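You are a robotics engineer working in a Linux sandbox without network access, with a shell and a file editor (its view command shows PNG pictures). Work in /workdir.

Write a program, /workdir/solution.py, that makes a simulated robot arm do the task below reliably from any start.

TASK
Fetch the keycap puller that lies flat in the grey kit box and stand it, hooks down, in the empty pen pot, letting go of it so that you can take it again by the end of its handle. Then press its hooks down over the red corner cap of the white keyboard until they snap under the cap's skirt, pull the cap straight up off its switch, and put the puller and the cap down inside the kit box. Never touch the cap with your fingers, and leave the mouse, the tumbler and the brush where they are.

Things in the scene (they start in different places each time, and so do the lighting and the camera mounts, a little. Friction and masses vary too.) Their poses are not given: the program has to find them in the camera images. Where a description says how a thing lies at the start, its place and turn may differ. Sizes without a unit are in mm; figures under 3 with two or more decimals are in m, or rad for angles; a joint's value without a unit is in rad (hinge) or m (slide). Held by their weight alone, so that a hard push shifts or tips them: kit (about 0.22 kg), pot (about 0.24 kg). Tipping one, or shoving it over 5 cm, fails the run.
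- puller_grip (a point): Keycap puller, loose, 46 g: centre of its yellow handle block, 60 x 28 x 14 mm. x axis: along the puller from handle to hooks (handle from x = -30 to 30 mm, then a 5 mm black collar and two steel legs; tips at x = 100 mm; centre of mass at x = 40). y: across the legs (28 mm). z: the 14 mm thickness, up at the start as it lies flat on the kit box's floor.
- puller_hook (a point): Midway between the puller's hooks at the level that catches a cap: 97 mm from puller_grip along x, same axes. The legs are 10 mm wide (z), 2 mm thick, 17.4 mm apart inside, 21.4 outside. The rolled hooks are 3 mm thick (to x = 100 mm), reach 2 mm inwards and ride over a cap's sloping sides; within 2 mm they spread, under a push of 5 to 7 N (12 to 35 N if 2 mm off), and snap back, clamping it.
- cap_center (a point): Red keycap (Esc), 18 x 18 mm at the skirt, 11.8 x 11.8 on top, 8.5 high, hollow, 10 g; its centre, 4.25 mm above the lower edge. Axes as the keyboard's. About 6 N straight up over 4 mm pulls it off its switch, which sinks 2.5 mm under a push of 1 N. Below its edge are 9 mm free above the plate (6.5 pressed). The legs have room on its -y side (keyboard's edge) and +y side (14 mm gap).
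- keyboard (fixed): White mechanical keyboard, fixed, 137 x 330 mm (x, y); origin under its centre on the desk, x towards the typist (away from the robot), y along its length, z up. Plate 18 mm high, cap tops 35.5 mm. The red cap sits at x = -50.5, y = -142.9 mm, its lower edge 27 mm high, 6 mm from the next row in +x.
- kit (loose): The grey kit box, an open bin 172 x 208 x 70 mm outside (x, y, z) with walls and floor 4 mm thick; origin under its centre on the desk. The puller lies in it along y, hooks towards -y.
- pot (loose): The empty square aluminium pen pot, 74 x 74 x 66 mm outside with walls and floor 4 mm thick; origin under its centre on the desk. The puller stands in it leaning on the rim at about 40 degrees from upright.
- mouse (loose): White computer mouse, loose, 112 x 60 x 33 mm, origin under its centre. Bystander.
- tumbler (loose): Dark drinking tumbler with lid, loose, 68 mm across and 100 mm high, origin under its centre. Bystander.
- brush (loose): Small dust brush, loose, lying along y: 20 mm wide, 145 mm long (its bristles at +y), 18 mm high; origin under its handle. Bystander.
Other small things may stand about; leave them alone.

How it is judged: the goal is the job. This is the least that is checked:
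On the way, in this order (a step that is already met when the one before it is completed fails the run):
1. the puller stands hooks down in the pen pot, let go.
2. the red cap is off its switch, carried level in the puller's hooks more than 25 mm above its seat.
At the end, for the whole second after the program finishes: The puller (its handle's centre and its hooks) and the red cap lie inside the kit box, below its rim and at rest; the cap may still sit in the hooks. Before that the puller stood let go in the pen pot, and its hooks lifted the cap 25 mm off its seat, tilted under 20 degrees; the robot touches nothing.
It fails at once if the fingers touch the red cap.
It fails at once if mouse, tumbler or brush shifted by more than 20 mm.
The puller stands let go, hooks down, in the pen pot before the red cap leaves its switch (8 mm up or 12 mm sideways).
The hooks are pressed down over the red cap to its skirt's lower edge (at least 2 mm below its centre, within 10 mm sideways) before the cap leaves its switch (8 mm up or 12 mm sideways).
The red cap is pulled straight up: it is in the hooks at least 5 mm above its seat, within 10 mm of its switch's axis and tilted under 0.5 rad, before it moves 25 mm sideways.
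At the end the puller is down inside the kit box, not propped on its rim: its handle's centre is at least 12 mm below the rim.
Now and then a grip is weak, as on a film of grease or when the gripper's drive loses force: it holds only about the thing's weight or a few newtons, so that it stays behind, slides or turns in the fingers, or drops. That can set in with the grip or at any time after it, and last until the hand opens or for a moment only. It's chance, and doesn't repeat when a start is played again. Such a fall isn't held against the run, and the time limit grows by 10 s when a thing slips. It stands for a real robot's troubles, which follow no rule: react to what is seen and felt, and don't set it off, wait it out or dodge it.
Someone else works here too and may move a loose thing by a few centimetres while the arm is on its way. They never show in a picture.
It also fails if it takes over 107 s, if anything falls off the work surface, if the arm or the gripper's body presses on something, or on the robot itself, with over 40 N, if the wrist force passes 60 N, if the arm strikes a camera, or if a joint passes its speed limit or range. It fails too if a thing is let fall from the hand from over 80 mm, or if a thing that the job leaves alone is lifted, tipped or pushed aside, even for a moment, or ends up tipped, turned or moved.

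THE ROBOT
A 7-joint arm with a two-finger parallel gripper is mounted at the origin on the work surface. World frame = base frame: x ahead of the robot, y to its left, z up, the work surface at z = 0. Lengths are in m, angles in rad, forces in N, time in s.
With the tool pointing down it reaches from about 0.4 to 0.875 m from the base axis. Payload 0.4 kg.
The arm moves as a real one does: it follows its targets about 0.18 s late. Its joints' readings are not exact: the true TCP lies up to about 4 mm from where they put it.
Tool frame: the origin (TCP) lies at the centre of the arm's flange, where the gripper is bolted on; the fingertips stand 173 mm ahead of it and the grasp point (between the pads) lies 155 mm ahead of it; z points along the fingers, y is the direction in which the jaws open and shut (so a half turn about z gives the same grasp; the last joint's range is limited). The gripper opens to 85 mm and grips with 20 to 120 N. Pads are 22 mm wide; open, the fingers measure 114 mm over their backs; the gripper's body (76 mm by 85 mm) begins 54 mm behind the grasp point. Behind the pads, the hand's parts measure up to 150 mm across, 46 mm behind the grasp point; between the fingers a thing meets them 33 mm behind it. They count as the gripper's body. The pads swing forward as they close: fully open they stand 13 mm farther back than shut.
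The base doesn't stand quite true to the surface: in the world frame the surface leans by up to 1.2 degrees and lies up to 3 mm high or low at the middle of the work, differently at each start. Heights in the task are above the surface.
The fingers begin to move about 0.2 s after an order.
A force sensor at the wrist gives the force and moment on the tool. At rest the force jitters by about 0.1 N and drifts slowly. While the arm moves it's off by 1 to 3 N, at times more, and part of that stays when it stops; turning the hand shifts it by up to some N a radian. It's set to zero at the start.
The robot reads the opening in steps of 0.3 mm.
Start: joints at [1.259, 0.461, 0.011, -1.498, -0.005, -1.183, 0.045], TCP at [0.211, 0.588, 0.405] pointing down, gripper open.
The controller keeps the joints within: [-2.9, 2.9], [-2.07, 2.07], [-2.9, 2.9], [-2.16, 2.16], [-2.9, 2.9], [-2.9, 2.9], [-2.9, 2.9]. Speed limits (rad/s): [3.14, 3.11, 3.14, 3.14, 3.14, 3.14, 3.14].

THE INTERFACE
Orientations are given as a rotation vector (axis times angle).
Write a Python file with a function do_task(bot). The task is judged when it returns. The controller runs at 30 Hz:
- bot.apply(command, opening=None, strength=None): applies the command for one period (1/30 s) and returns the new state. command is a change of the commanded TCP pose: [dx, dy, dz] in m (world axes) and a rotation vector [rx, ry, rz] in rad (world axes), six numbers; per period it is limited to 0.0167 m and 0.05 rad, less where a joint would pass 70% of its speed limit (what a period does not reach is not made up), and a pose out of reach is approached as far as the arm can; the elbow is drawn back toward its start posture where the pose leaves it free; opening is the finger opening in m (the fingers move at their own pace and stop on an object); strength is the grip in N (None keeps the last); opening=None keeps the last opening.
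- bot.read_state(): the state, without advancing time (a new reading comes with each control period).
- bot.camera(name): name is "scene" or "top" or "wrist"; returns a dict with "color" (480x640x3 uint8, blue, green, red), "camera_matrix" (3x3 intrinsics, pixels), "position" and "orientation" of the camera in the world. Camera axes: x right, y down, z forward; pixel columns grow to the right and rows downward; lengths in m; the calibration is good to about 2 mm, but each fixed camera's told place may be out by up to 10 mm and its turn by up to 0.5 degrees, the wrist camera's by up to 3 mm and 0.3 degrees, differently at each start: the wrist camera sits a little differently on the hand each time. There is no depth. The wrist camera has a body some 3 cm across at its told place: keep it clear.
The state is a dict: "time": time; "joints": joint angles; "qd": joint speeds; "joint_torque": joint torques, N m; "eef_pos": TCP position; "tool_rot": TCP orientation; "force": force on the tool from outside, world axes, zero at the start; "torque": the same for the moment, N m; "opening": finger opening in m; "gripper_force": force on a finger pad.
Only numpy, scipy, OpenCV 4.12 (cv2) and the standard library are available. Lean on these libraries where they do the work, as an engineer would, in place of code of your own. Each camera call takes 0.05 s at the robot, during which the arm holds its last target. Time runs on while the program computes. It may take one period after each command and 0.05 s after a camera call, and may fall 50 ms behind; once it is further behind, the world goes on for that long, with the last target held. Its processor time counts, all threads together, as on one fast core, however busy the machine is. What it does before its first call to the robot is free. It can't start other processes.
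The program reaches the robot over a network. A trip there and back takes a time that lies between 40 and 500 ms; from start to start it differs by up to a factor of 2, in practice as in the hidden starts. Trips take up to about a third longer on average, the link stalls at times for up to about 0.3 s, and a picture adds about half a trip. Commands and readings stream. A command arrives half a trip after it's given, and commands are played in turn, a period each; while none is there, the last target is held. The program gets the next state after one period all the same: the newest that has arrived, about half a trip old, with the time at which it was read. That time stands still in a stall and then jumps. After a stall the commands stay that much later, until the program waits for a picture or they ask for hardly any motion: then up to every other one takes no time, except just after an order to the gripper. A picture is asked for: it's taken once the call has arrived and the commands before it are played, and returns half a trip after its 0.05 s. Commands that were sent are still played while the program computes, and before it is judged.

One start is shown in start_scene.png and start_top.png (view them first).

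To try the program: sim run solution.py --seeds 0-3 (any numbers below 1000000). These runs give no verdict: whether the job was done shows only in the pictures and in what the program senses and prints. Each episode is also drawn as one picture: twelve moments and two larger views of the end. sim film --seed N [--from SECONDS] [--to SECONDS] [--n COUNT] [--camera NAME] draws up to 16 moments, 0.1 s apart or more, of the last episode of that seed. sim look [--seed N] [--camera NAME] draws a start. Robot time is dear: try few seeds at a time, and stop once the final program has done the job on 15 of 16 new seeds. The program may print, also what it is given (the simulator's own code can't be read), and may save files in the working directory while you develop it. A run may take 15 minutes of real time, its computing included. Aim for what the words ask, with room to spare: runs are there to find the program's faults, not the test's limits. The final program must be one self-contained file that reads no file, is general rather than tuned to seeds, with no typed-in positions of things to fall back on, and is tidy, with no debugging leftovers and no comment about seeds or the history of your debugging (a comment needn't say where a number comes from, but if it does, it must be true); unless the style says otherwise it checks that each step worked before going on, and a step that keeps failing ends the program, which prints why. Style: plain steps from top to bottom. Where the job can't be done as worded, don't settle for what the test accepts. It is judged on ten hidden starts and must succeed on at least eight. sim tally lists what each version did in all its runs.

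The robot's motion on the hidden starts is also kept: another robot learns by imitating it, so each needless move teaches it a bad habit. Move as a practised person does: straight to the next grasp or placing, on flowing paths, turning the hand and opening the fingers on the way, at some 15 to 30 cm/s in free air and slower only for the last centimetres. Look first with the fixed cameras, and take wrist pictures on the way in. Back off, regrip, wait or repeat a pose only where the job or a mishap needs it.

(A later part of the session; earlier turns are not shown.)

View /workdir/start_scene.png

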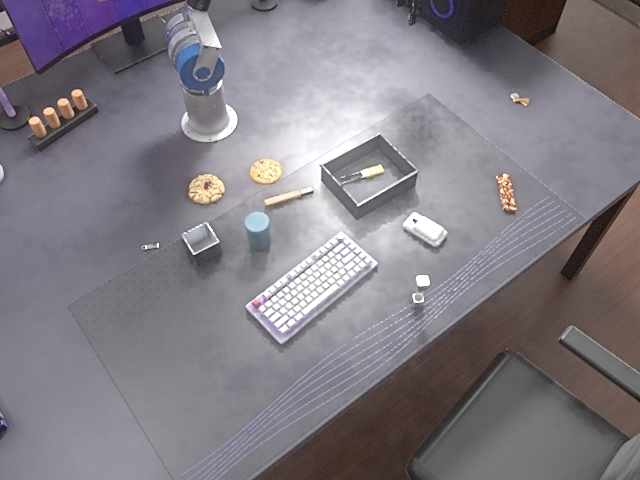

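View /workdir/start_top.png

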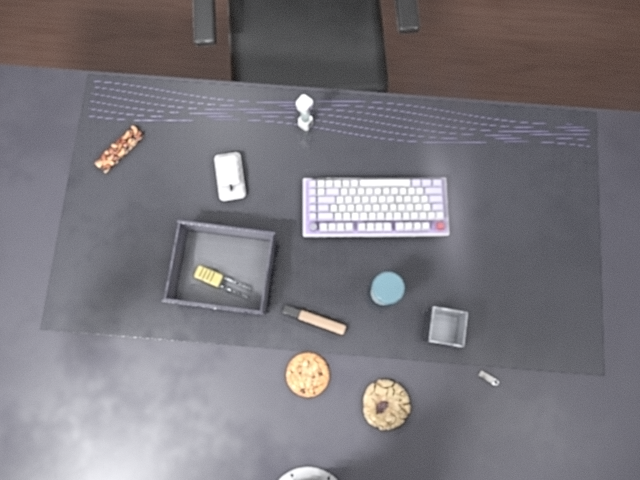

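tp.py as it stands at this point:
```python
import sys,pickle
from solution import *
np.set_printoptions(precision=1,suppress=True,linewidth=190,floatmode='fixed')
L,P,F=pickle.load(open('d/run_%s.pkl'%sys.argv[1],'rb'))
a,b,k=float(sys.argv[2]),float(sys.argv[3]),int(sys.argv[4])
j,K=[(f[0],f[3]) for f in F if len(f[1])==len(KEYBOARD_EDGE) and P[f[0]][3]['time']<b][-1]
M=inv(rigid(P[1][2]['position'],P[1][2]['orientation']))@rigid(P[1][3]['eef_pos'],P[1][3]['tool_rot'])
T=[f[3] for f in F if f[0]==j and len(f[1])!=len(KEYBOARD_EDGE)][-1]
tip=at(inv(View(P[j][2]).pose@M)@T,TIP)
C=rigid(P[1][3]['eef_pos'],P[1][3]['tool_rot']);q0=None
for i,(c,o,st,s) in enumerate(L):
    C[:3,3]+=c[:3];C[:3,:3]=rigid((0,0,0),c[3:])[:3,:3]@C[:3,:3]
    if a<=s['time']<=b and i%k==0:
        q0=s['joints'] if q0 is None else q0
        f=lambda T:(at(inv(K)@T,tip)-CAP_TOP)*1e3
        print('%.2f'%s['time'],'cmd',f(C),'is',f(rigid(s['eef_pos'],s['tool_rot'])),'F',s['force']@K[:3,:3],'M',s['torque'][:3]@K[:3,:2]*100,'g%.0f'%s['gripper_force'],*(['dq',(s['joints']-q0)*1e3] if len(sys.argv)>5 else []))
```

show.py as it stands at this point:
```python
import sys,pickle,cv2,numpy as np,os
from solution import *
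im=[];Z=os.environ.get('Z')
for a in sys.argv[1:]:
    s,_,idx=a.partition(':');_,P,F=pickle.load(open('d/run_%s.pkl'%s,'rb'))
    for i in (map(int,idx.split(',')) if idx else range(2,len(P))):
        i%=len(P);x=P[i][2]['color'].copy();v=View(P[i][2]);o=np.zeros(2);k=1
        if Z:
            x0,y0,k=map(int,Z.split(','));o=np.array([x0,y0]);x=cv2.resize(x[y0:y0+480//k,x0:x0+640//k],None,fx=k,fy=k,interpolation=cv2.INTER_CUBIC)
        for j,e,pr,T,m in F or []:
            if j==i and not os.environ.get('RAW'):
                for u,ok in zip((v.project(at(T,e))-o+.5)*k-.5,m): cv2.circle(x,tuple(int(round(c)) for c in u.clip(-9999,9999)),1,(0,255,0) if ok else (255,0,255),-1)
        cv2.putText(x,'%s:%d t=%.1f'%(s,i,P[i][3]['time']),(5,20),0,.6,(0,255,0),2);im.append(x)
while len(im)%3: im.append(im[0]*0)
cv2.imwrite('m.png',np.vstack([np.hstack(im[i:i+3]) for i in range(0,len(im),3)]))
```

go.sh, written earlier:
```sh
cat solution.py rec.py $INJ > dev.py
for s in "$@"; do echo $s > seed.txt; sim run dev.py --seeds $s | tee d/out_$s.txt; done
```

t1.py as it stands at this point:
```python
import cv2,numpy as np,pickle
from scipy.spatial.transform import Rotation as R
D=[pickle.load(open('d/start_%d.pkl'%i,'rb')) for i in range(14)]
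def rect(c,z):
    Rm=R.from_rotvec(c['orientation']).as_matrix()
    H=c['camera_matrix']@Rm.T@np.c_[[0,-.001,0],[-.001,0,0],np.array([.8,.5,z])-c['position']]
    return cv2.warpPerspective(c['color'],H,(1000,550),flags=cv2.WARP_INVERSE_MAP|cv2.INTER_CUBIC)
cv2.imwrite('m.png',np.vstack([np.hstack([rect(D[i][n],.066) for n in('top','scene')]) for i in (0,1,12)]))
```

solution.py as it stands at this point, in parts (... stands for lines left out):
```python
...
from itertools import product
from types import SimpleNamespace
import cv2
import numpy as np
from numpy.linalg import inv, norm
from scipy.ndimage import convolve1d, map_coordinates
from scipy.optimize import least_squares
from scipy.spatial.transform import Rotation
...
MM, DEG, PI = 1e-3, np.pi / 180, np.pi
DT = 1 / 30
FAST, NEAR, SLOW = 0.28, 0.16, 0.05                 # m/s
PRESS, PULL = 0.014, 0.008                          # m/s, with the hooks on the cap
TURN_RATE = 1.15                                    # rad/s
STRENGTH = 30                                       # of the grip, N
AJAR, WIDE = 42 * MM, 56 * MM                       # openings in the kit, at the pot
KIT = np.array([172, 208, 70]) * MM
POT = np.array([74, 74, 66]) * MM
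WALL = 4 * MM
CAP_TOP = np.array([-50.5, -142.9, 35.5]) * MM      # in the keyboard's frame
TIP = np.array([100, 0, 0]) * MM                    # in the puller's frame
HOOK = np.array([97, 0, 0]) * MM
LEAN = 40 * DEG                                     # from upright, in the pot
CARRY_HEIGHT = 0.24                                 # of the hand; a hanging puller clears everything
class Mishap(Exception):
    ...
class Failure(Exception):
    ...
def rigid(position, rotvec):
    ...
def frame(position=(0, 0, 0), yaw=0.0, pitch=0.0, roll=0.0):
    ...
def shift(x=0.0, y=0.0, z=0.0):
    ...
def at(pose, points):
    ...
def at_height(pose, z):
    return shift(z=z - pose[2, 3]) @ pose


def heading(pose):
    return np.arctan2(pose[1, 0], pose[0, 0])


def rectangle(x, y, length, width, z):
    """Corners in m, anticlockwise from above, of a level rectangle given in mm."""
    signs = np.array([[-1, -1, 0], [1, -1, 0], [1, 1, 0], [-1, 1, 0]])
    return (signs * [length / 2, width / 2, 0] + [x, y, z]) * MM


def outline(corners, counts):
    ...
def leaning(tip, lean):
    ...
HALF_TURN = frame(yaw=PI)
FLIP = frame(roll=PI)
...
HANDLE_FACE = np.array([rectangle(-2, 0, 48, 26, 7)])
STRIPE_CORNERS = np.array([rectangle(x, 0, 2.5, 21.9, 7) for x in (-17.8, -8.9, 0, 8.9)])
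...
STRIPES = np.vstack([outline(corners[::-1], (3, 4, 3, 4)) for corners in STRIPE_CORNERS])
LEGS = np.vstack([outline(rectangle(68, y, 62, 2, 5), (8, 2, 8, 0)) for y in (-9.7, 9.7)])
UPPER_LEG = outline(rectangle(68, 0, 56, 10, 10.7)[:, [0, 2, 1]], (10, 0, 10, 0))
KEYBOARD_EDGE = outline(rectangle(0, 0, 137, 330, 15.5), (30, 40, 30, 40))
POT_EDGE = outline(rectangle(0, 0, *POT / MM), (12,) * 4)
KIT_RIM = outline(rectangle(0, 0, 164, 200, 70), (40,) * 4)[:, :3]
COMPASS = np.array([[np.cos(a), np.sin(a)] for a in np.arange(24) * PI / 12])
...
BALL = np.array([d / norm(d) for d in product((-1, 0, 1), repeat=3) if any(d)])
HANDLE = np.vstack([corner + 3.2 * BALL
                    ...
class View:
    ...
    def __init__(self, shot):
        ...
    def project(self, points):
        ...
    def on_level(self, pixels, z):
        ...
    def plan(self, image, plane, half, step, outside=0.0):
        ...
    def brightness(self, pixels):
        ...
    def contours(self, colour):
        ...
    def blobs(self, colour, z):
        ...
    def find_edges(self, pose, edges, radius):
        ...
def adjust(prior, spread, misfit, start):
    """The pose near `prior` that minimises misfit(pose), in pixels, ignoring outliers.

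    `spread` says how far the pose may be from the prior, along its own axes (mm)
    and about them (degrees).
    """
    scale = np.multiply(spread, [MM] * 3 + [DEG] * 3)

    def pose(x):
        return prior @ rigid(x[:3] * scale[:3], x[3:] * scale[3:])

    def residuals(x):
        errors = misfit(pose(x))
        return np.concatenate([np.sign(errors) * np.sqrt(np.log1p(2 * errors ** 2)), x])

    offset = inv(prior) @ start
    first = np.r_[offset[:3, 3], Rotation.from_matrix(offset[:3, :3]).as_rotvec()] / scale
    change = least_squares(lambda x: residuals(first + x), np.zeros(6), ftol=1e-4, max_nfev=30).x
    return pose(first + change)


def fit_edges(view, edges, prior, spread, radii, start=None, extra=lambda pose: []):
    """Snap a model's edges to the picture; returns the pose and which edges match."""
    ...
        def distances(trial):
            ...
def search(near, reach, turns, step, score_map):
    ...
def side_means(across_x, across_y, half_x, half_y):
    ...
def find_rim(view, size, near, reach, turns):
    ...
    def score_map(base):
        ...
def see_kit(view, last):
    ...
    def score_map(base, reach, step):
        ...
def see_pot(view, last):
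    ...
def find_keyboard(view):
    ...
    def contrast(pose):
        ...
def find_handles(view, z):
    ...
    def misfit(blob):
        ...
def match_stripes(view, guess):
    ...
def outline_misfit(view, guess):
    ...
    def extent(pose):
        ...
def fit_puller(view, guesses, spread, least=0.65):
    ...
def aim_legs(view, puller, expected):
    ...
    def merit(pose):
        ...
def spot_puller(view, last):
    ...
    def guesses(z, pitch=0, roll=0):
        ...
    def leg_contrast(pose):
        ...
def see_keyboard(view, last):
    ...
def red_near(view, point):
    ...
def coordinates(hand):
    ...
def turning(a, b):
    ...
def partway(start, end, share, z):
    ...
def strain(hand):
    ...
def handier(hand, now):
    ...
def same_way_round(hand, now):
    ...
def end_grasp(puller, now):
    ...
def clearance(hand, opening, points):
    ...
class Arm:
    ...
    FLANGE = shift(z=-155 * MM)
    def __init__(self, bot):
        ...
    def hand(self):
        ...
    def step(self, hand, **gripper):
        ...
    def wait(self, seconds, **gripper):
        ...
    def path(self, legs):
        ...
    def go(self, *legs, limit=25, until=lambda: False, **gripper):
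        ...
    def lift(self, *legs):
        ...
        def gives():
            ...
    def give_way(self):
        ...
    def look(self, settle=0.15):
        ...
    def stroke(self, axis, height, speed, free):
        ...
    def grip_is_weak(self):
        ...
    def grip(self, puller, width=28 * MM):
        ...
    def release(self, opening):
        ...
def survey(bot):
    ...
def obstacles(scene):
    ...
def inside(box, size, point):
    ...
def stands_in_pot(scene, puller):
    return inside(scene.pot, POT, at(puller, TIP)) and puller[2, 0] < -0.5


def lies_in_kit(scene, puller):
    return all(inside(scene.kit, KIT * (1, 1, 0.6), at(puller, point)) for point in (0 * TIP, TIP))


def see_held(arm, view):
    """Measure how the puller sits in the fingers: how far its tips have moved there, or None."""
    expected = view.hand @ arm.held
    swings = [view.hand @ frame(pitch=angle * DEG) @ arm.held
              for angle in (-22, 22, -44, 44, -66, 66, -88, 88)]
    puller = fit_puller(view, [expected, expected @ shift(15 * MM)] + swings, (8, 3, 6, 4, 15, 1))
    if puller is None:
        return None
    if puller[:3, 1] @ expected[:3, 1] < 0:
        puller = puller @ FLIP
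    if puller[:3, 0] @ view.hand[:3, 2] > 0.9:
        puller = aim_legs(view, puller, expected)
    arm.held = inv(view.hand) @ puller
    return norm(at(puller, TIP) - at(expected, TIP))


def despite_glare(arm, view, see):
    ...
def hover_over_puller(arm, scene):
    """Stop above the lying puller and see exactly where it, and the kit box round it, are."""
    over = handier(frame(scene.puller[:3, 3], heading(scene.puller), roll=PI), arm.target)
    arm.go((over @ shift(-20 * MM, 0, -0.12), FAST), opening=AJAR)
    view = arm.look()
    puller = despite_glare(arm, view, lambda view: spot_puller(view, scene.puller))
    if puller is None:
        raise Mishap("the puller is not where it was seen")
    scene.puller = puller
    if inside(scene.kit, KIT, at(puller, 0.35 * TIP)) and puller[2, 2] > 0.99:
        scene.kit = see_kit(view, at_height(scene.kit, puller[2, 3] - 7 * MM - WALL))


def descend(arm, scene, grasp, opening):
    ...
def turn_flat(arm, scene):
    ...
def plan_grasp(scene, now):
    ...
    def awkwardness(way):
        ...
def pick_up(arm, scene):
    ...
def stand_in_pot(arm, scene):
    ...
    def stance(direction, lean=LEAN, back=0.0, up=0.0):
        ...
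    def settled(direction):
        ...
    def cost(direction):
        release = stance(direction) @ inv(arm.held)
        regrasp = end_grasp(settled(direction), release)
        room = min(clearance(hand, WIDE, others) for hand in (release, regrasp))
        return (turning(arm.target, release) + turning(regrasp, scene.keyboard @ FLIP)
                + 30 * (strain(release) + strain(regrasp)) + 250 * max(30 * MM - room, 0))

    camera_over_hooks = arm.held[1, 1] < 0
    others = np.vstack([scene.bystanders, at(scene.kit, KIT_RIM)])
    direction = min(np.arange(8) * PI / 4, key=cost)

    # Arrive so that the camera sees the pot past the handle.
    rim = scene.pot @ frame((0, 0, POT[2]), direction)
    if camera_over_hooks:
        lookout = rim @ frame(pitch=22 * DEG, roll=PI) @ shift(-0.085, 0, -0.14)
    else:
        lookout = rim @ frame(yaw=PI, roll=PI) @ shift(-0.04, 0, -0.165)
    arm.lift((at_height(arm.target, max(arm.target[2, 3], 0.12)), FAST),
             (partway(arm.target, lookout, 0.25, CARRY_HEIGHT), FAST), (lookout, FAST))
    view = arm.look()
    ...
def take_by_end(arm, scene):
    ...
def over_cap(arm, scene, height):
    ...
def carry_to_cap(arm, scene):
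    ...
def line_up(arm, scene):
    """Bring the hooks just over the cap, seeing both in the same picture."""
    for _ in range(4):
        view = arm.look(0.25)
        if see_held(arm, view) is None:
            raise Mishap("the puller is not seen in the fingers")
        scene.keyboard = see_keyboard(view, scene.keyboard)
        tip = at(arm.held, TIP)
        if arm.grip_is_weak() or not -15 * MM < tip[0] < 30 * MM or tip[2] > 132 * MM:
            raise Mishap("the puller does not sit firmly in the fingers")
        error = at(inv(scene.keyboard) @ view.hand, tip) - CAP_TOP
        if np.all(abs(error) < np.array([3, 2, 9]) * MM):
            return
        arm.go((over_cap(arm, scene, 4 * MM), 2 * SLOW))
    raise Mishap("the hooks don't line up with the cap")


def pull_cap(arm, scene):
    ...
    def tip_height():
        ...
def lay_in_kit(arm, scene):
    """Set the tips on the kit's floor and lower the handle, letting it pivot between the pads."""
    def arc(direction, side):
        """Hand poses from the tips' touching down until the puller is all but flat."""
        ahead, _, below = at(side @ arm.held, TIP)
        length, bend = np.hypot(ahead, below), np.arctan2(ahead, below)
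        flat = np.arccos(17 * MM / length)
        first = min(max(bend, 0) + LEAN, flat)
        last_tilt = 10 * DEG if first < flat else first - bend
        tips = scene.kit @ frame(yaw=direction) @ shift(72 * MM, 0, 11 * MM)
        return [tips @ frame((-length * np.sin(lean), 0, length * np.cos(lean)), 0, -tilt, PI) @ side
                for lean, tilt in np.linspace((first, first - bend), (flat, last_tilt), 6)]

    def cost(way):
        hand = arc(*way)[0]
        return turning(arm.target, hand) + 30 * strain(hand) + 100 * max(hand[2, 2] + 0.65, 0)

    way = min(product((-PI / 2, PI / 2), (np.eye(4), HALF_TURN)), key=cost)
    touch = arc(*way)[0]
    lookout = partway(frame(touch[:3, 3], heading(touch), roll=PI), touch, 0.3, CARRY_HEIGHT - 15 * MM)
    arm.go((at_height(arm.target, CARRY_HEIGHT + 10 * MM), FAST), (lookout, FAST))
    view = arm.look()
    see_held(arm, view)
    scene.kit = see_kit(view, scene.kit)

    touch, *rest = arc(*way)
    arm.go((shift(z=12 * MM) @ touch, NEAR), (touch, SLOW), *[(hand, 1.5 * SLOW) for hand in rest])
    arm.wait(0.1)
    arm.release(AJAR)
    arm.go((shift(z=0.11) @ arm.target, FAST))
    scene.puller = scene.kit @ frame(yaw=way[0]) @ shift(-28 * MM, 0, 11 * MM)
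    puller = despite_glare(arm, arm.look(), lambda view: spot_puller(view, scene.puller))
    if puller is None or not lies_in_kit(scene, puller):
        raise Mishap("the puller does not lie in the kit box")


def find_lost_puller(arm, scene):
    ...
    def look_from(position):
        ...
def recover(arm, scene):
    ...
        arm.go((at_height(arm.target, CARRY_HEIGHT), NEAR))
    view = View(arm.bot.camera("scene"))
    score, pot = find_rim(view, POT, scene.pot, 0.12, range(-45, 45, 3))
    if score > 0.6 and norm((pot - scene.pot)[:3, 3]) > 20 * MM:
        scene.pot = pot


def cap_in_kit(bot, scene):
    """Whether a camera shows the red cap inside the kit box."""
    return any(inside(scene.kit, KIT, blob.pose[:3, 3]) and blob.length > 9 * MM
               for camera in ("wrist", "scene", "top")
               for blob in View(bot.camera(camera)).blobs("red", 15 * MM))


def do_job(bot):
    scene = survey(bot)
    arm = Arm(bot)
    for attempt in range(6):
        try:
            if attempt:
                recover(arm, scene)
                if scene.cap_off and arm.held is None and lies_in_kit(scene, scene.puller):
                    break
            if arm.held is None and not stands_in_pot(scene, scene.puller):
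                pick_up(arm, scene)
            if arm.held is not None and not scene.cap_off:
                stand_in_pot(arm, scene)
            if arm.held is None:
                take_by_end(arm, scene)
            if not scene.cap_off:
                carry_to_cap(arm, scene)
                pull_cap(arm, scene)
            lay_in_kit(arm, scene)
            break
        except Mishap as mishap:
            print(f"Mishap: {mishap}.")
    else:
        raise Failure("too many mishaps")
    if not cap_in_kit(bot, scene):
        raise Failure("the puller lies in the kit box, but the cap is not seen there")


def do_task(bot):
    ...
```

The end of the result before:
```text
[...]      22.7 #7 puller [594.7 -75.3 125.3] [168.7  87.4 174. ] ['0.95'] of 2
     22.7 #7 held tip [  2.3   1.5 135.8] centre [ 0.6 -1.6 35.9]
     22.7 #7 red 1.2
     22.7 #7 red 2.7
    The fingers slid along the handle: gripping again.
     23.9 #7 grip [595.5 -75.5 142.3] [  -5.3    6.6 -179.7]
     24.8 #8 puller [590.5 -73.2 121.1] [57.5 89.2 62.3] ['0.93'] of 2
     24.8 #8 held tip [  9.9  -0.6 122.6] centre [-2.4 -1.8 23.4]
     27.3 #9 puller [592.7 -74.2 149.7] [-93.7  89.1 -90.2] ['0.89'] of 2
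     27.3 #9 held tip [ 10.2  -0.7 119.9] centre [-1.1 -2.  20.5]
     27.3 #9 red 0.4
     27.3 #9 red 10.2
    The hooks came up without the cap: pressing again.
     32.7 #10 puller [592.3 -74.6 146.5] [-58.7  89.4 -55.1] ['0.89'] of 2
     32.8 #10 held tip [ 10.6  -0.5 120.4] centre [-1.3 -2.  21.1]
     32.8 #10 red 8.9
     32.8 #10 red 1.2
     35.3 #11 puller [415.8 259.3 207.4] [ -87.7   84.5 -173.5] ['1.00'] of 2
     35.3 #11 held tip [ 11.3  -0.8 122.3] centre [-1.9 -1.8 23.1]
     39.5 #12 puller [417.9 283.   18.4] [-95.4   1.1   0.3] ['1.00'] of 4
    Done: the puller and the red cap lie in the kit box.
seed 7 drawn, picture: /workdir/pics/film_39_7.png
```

```bash
cd /workdir; python3 tp.py 6 19.4 23.9 6; Z=270,200,3 python3 show.py 7:5,6,8 6:5,6,7
```

View /workdir/m.png

View /workdir/pics/film_38_6.png

```text
19.52 cmd [1.1 0.4 0.5] is [0.3 0.4 2.2] F [ 1.5 -2.8 -0.4] M [-8.3 -9.4] g36
19.72 cmd [ 1.1  0.4 -2.3] is [1.1 0.3 1.6] F [ 1.9 -2.6  0.2] M [-9.0 -8.9] g36
19.92 cmd [ 1.0  0.4 -5.1] is [ 1.4  0.2 -0.7] F [ 1.5 -2.6 -0.6] M [-8.6 -9.3] g36
20.12 cmd [ 0.8  0.4 -7.9] is [ 1.5  0.2 -3.1] F [ 1.6 -2.7 -0.2] M [-6.3 -8.7] g36
20.15 cmd [  0.7   0.5 -10.7] is [ 1.5  0.2 -3.4] F [ 1.7 -2.2  0.1] M [-5.6 -8.6] g36
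20.52 cmd [  0.4   0.6 -13.5] is [ 1.6  0.1 -6.3] F [ 1.3 -2.4  0.4] M [-4.3 -7.2] g36
20.72 cmd [  0.2   0.7 -16.3] is [ 1.8  0.1 -7.9] F [ 1.4 -2.7  1.6] M [-4.3 -6.9] g37
20.92 cmd [  0.0   0.8 -18.2] is [  1.8   0.1 -10.0] F [ 1.5 -2.5  2.3] M [-3.5 -8.3] g37
21.12 cmd [  0.0   0.7 -17.7] is [  0.4   0.5 -14.7] F [ 1.9 -3.4 -0.3] M [-12.0 -10.6] g36
21.31 cmd [  0.2   0.7 -16.0] is [  0.1   0.6 -17.4] F [ 1.8 -2.6  1.8] M [-7.6 -5.8] g37
21.52 cmd [  0.3   0.7 -14.4] is [  0.5   0.2 -17.6] F [ 0.8 -2.0  9.0] M [12.6 24.6] g37
21.72 cmd [  0.3   0.7 -12.8] is [  0.4  -0.1 -17.7] F [ 0.8 -1.7 15.1] M [22.5 28.4] g38
21.92 cmd [  0.3   0.7 -11.2] is [  0.2   0.1 -17.7] F [ 1.4 -1.9 10.6] M [11.0  8.8] g38
22.12 cmd [ 0.4  0.7 -9.6] is [  0.0   0.5 -17.5] F [ 1.6 -2.8  2.8] M [-5.2 -9.4] g37
22.32 cmd [ 0.8  0.7 -8.0] is [ -0.8   0.9 -14.9] F [ 0.7 -3.0 -0.9] M [-12.9  -9.7] g36
22.52 cmd [ 1.3  0.6 -6.4] is [ -0.2   0.9 -10.8] F [ 1.7 -2.6 -2.8] M [-11.6 -14.1] g36
22.72 cmd [ 1.6  0.5 -4.8] is [-0.5  1.1 -9.5] F [ 1.9 -2.7 -5.7] M [-19.8 -28.3] g36
22.92 cmd [ 2.1  0.4 -2.1] is [-0.9  1.2 -7.9] F [ 1.8 -2.7 -4.5] M [-21.6 -24.0] g36
23.12 cmd [2.5 0.3 2.7] is [ 1.5  0.4 -4.4] F [ 1.2 -2.6 -0.8] M [ -8.0 -10.7] g36
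23.32 cmd [2.1 0.3 7.5] is [ 2.2  0.3 -2.1] F [ 1.4 -2.7 -0.8] M [-8.6 -9.5] g36
```

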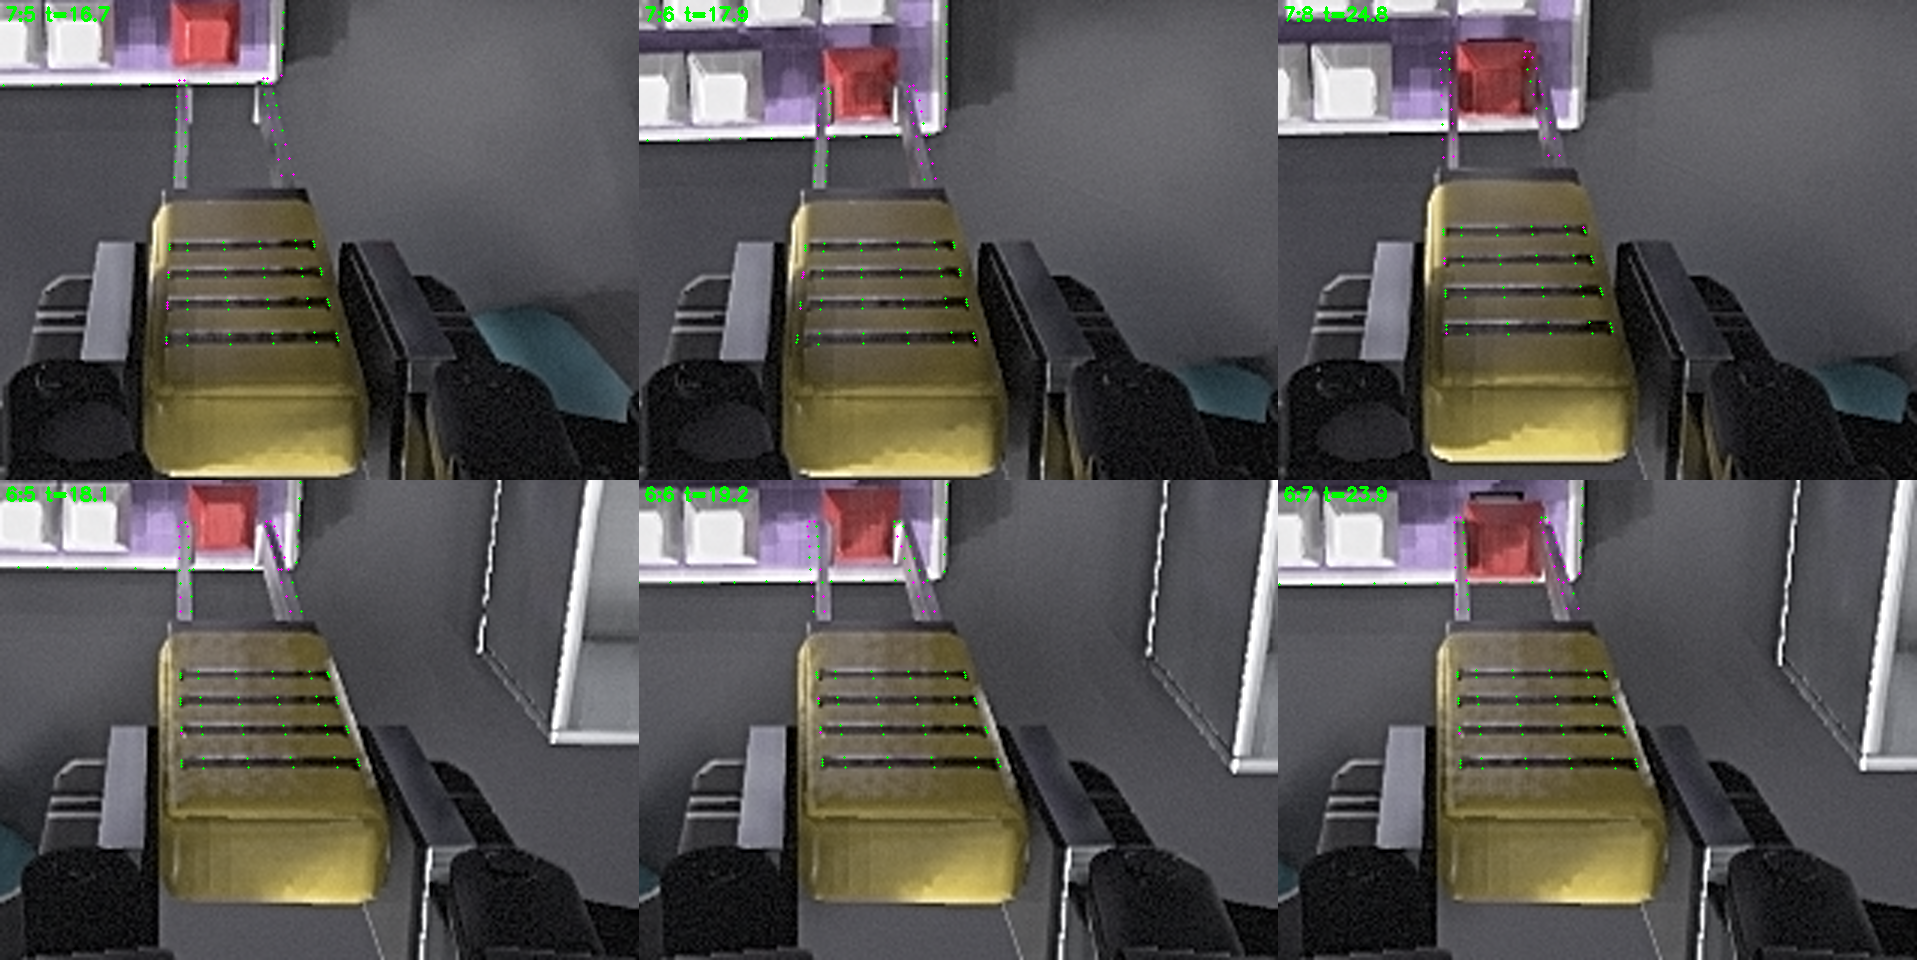

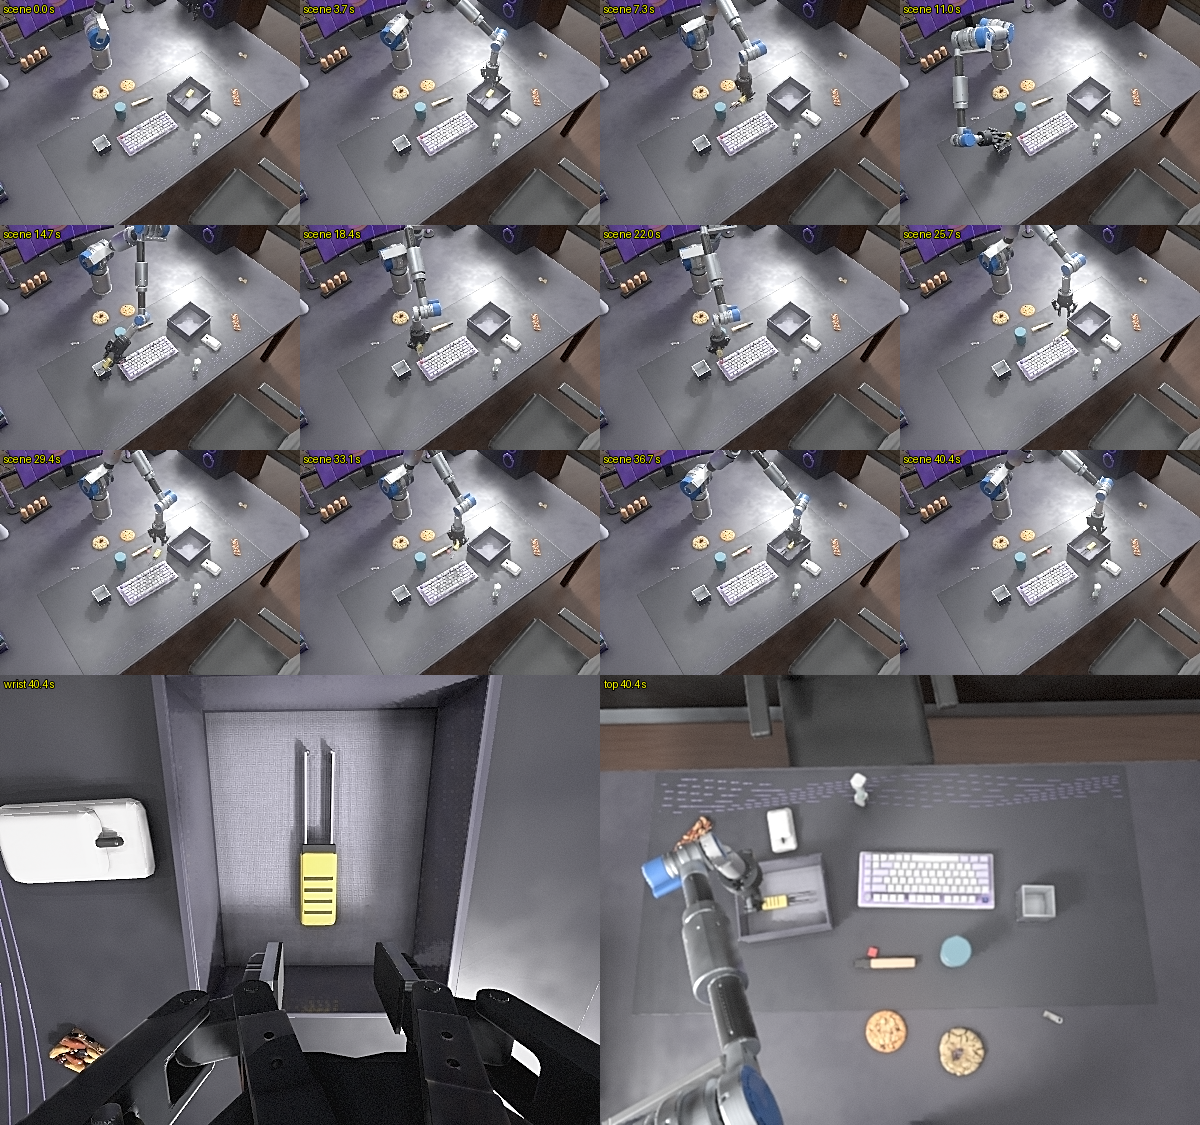

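```bash
cd /workdir; python3 - <<'E'
s=open('solution.py').read()
def rep(a,b,n=1):
    global s
    assert s.count(a)==n,(a,s.count(a))
    s=s.replace(a,b)
rep('''def rectangle(''','''def difference(a, b):
    """The shift and the rotation vector that take the pose a to b, in a's axes."""
    offset = inv(a) @ b
    return np.r_[offset[:3, 3], Rotation.from_matrix(offset[:3, :3]).as_rotvec()]


def rectangle(''')
rep('''    offset = inv(prior) @ start
    first = np.r_[offset[:3, 3], Rotation.from_matrix(offset[:3, :3]).as_rotvec()] / scale
''','''    first = difference(prior, start) / scale
''')
rep('''    for _ in range(4):
        view = arm.look(0.25)
        if see_held(arm, view) is None:
            raise Mishap("the puller is not seen in the fingers")
''','''    for count in range(4):
        view, before = arm.look(0.25), arm.held
        change = see_held(arm, view)
        if change is None:
            raise Mishap("the puller is not seen in the fingers")
        if count and change < 6 * MM:                   # two measures of one grip: take their mean
            arm.held = before @ rigid(*np.split(difference(before, arm.held) / 2, 2))
''')
rep('''        view = arm.look()
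        slide = ''','''        view = arm.look(0.25)
        slide = ''')
rep('''    scene.kit = see_kit(view, scene.kit)

    touch,''','''    scene.kit = see_kit(view, scene.kit)
    if red_near(view, at(view.hand @ arm.held, HOOK)) > 20 and cap_on_switch(arm.bot, scene):
        scene.cap_off = False
        raise Mishap("the cap stayed on its switch")

    touch,''')
i=s.index('def cap_in_kit');j=s.index('def do_job');s=s[:i]+s[j:]
rep('''def see_held(''','''def cap_on_switch(bot, scene):
    return any(norm(blob.pose[:3, 3] - at(scene.keyboard, CAP_TOP)) < 25 * MM
               for blob in View(bot.camera("scene")).blobs("red", CAP_TOP[2]))


def cap_in_kit(bot, scene):
    return any(inside(scene.kit, KIT, blob.pose[:3, 3]) and blob.length > 9 * MM
               for camera in ("wrist", "scene", "top")
               for blob in View(bot.camera(camera)).blobs("red", 15 * MM))


def see_held(''')
open('solution.py','w').write(s)
E
cat > inj2.py <<'E'

_pc=pull_cap;_n=[0]
def pull_cap(arm,scene):
    _n[0]+=1
    if _n[0]>1: return _pc(arm,scene)
    h=frame((.70,-.26,.016),0,0,PI+48*DEG)@shift(z=-.12)
    arm.go((at_height(arm.target,.24),FAST),(at_height(h,.2),FAST),(h,.1));arm.wait(.3);arm.release(.085);arm.wait(.6)
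    raise Mishap('TEST on edge')
E
F='grep -v -e #.*box -e kbd -e qmin -e held'; INJ=inj2.py bash go.sh 0 | $F; python3 - <<'E'
from solution import *
import pickle
for i in range(14):
    d=pickle.load(open('d/start_%d.pkl'%i,'rb'));used=[]
    class B:
        def camera(s,n): used.append(n);return d[n]
    sc=survey(B());b=sc.bystanders
    print(i,used,(b[:,2]>.03).sum()/72,(b[:,2]<.03).sum()/40,[(n,[h[:2,3].round(2).tolist() for h in find_handles(View(d[n]),.03)]) for n in('top','scene')],cap_on_switch(B(),sc))
E
```

```text
seed 0: ran (56.44 s, 1.14 s of it while the program computed)
  peaks (forces smoothed over 0.04 s; joint_speed as a share of its limit): {'wrist_N': 9.47, 'joint_speed': 0.53}
  printed:
      3.4 #2 puller [500.9 269.   20. ] [85.2  1.5 -0. ] ['1.00'] of 2
      4.7 #2 grip [500.6 265.3  32.6] [ 85.2   1.5 180. ]
      5.3 #2 opening 27.0
      9.0 #3 pot [ 481.5 -382.9   -0.2] [-2.6 -0.  -0. ] m 0.94
      9.1 #3 puller [ 460.3 -397.5  214.7] [41.9 22.4  0.5] ['0.95'] of 2
     12.9 #4 puller [ 454.7 -407.1   80.8] [44.3 45.7  4.8] ['0.93'] of 2
     14.2 #4 grip [ 446.2 -415.4   92.9] [  38.1  -40.1 -175.6]
     14.9 #4 opening 27.6
    Mishap: TEST on edge.
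     22.4 #5 puller [ 715.4 -359.1   12.5] [91.1  2.1 -0.8] ['1.00'] of 4
     25.2 #7 puller [ 717.  -358.4    9.3] [90.9  0.9 -0.1] ['1.00'] of 4
     28.3 #7 grip [ 717.  -362.2   21.8] [ -89.1   -0.9 -179.9]
     29.2 #7 opening 27.0
     31.7 #8 pot [ 483.7 -379.5   -0.4] [-1.8 -0.   0. ] m 1.00
     31.8 #8 puller [ 487.1 -338.6  219.2] [87.9  2.5  0.4] ['1.00'] of 2
     35.6 #9 puller [ 481.5 -416.6   79.8] [85.8 45.  -2.3] ['0.88'] of 2
     37.5 #9 grip [ 480.7 -428.6   91.8] [ -90.8   48.9 -177.6]
     38.1 #9 opening 27.6
     41.2 #10 puller [ 515.7 -175.9  168.2] [-31.8  86.5 -23.3] ['1.00'] of 2
     42.5 #11 puller [ 517.2 -176.2  141.7] [117.9  87.5 126.2] ['0.95'] of 2
     47.3 #12 puller [ 517.4 -179.7  145.9] [109.7  87.5 117.8] ['0.98'] of 2
     47.4 #12 red 8.8
     47.4 #12 red 0.7
     50.3 #13 puller [501.5 298.5 210.7] [ -98.5   82.7 -177.9] ['0.96'] of 2
     50.4 #13 red 1.5
     54.7 #14 puller [507.9 321.3  20.5] [-101.9   -0.4   -0.1] ['1.00'] of 4
    Done: the puller and the red cap lie in the kit box.
seed 0 drawn, picture: /workdir/pics/film_40_0.png
0 ['top', 'scene'] 1.0 2.0 [('top', [[0.5, 0.27]]), ('scene', [[0.5, 0.28]])] True
1 ['top', 'scene'] 1.0 2.0 [('top', [[0.46, 0.22]]), ('scene', [[0.49, 0.21]])] False
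2 ['top', 'scene'] 1.0 1.0 [('top', [[0.47, 0.38]]), ('scene', [[0.47, 0.39]])] True
3 ['top', 'scene'] 1.0 2.0 [('top', [[0.57, 0.25]]), ('scene', [[0.58, 0.24]])] True
4 ['top', 'scene'] 1.0 2.0 [('top', [[0.46, 0.21]]), ('scene', [[0.46, 0.21]])] True
5 ['top', 'scene'] 1.0 2.0 [('top', [[0.38, 0.24]]), ('scene', [[0.39, 0.23]])] True
6 ['top', 'scene'] 1.0 1.0 [('top', [[0.56, 0.29]]), ('scene', [[0.57, 0.29]])] True
7 ['top', 'scene'] 1.0 1.0 [('top', [[0.39, 0.21]]), ('scene', [[0.39, 0.22]])] True
8 ['top', 'scene'] 1.0 1.0 [('top', [[0.55, 0.42]]), ('scene', [[0.57, 0.4]])] False
9 ['top', 'scene'] 1.0 2.0 [('top', [[0.52, 0.41]]), ('scene', [[0.51, 0.41]])] True
10 ['top', 'scene'] 1.0 2.0 [('top', [[0.51, 0.45]]), ('scene', [[0.53, 0.46]])] True
11 ['top', 'scene'] 1.0 1.0 [('top', [[0.44, 0.43]]), ('scene', [[0.46, 0.41]])] True
12 ['top', 'scene'] 1.0 2.0 [('top', [[0.42, 0.37]]), ('scene', [[0.45, 0.35]])] False
13 ['top', 'scene'] 1.0 1.0 [('top', [[0.45, 0.27]]), ('scene', [[0.46, 0.25]])] True
```

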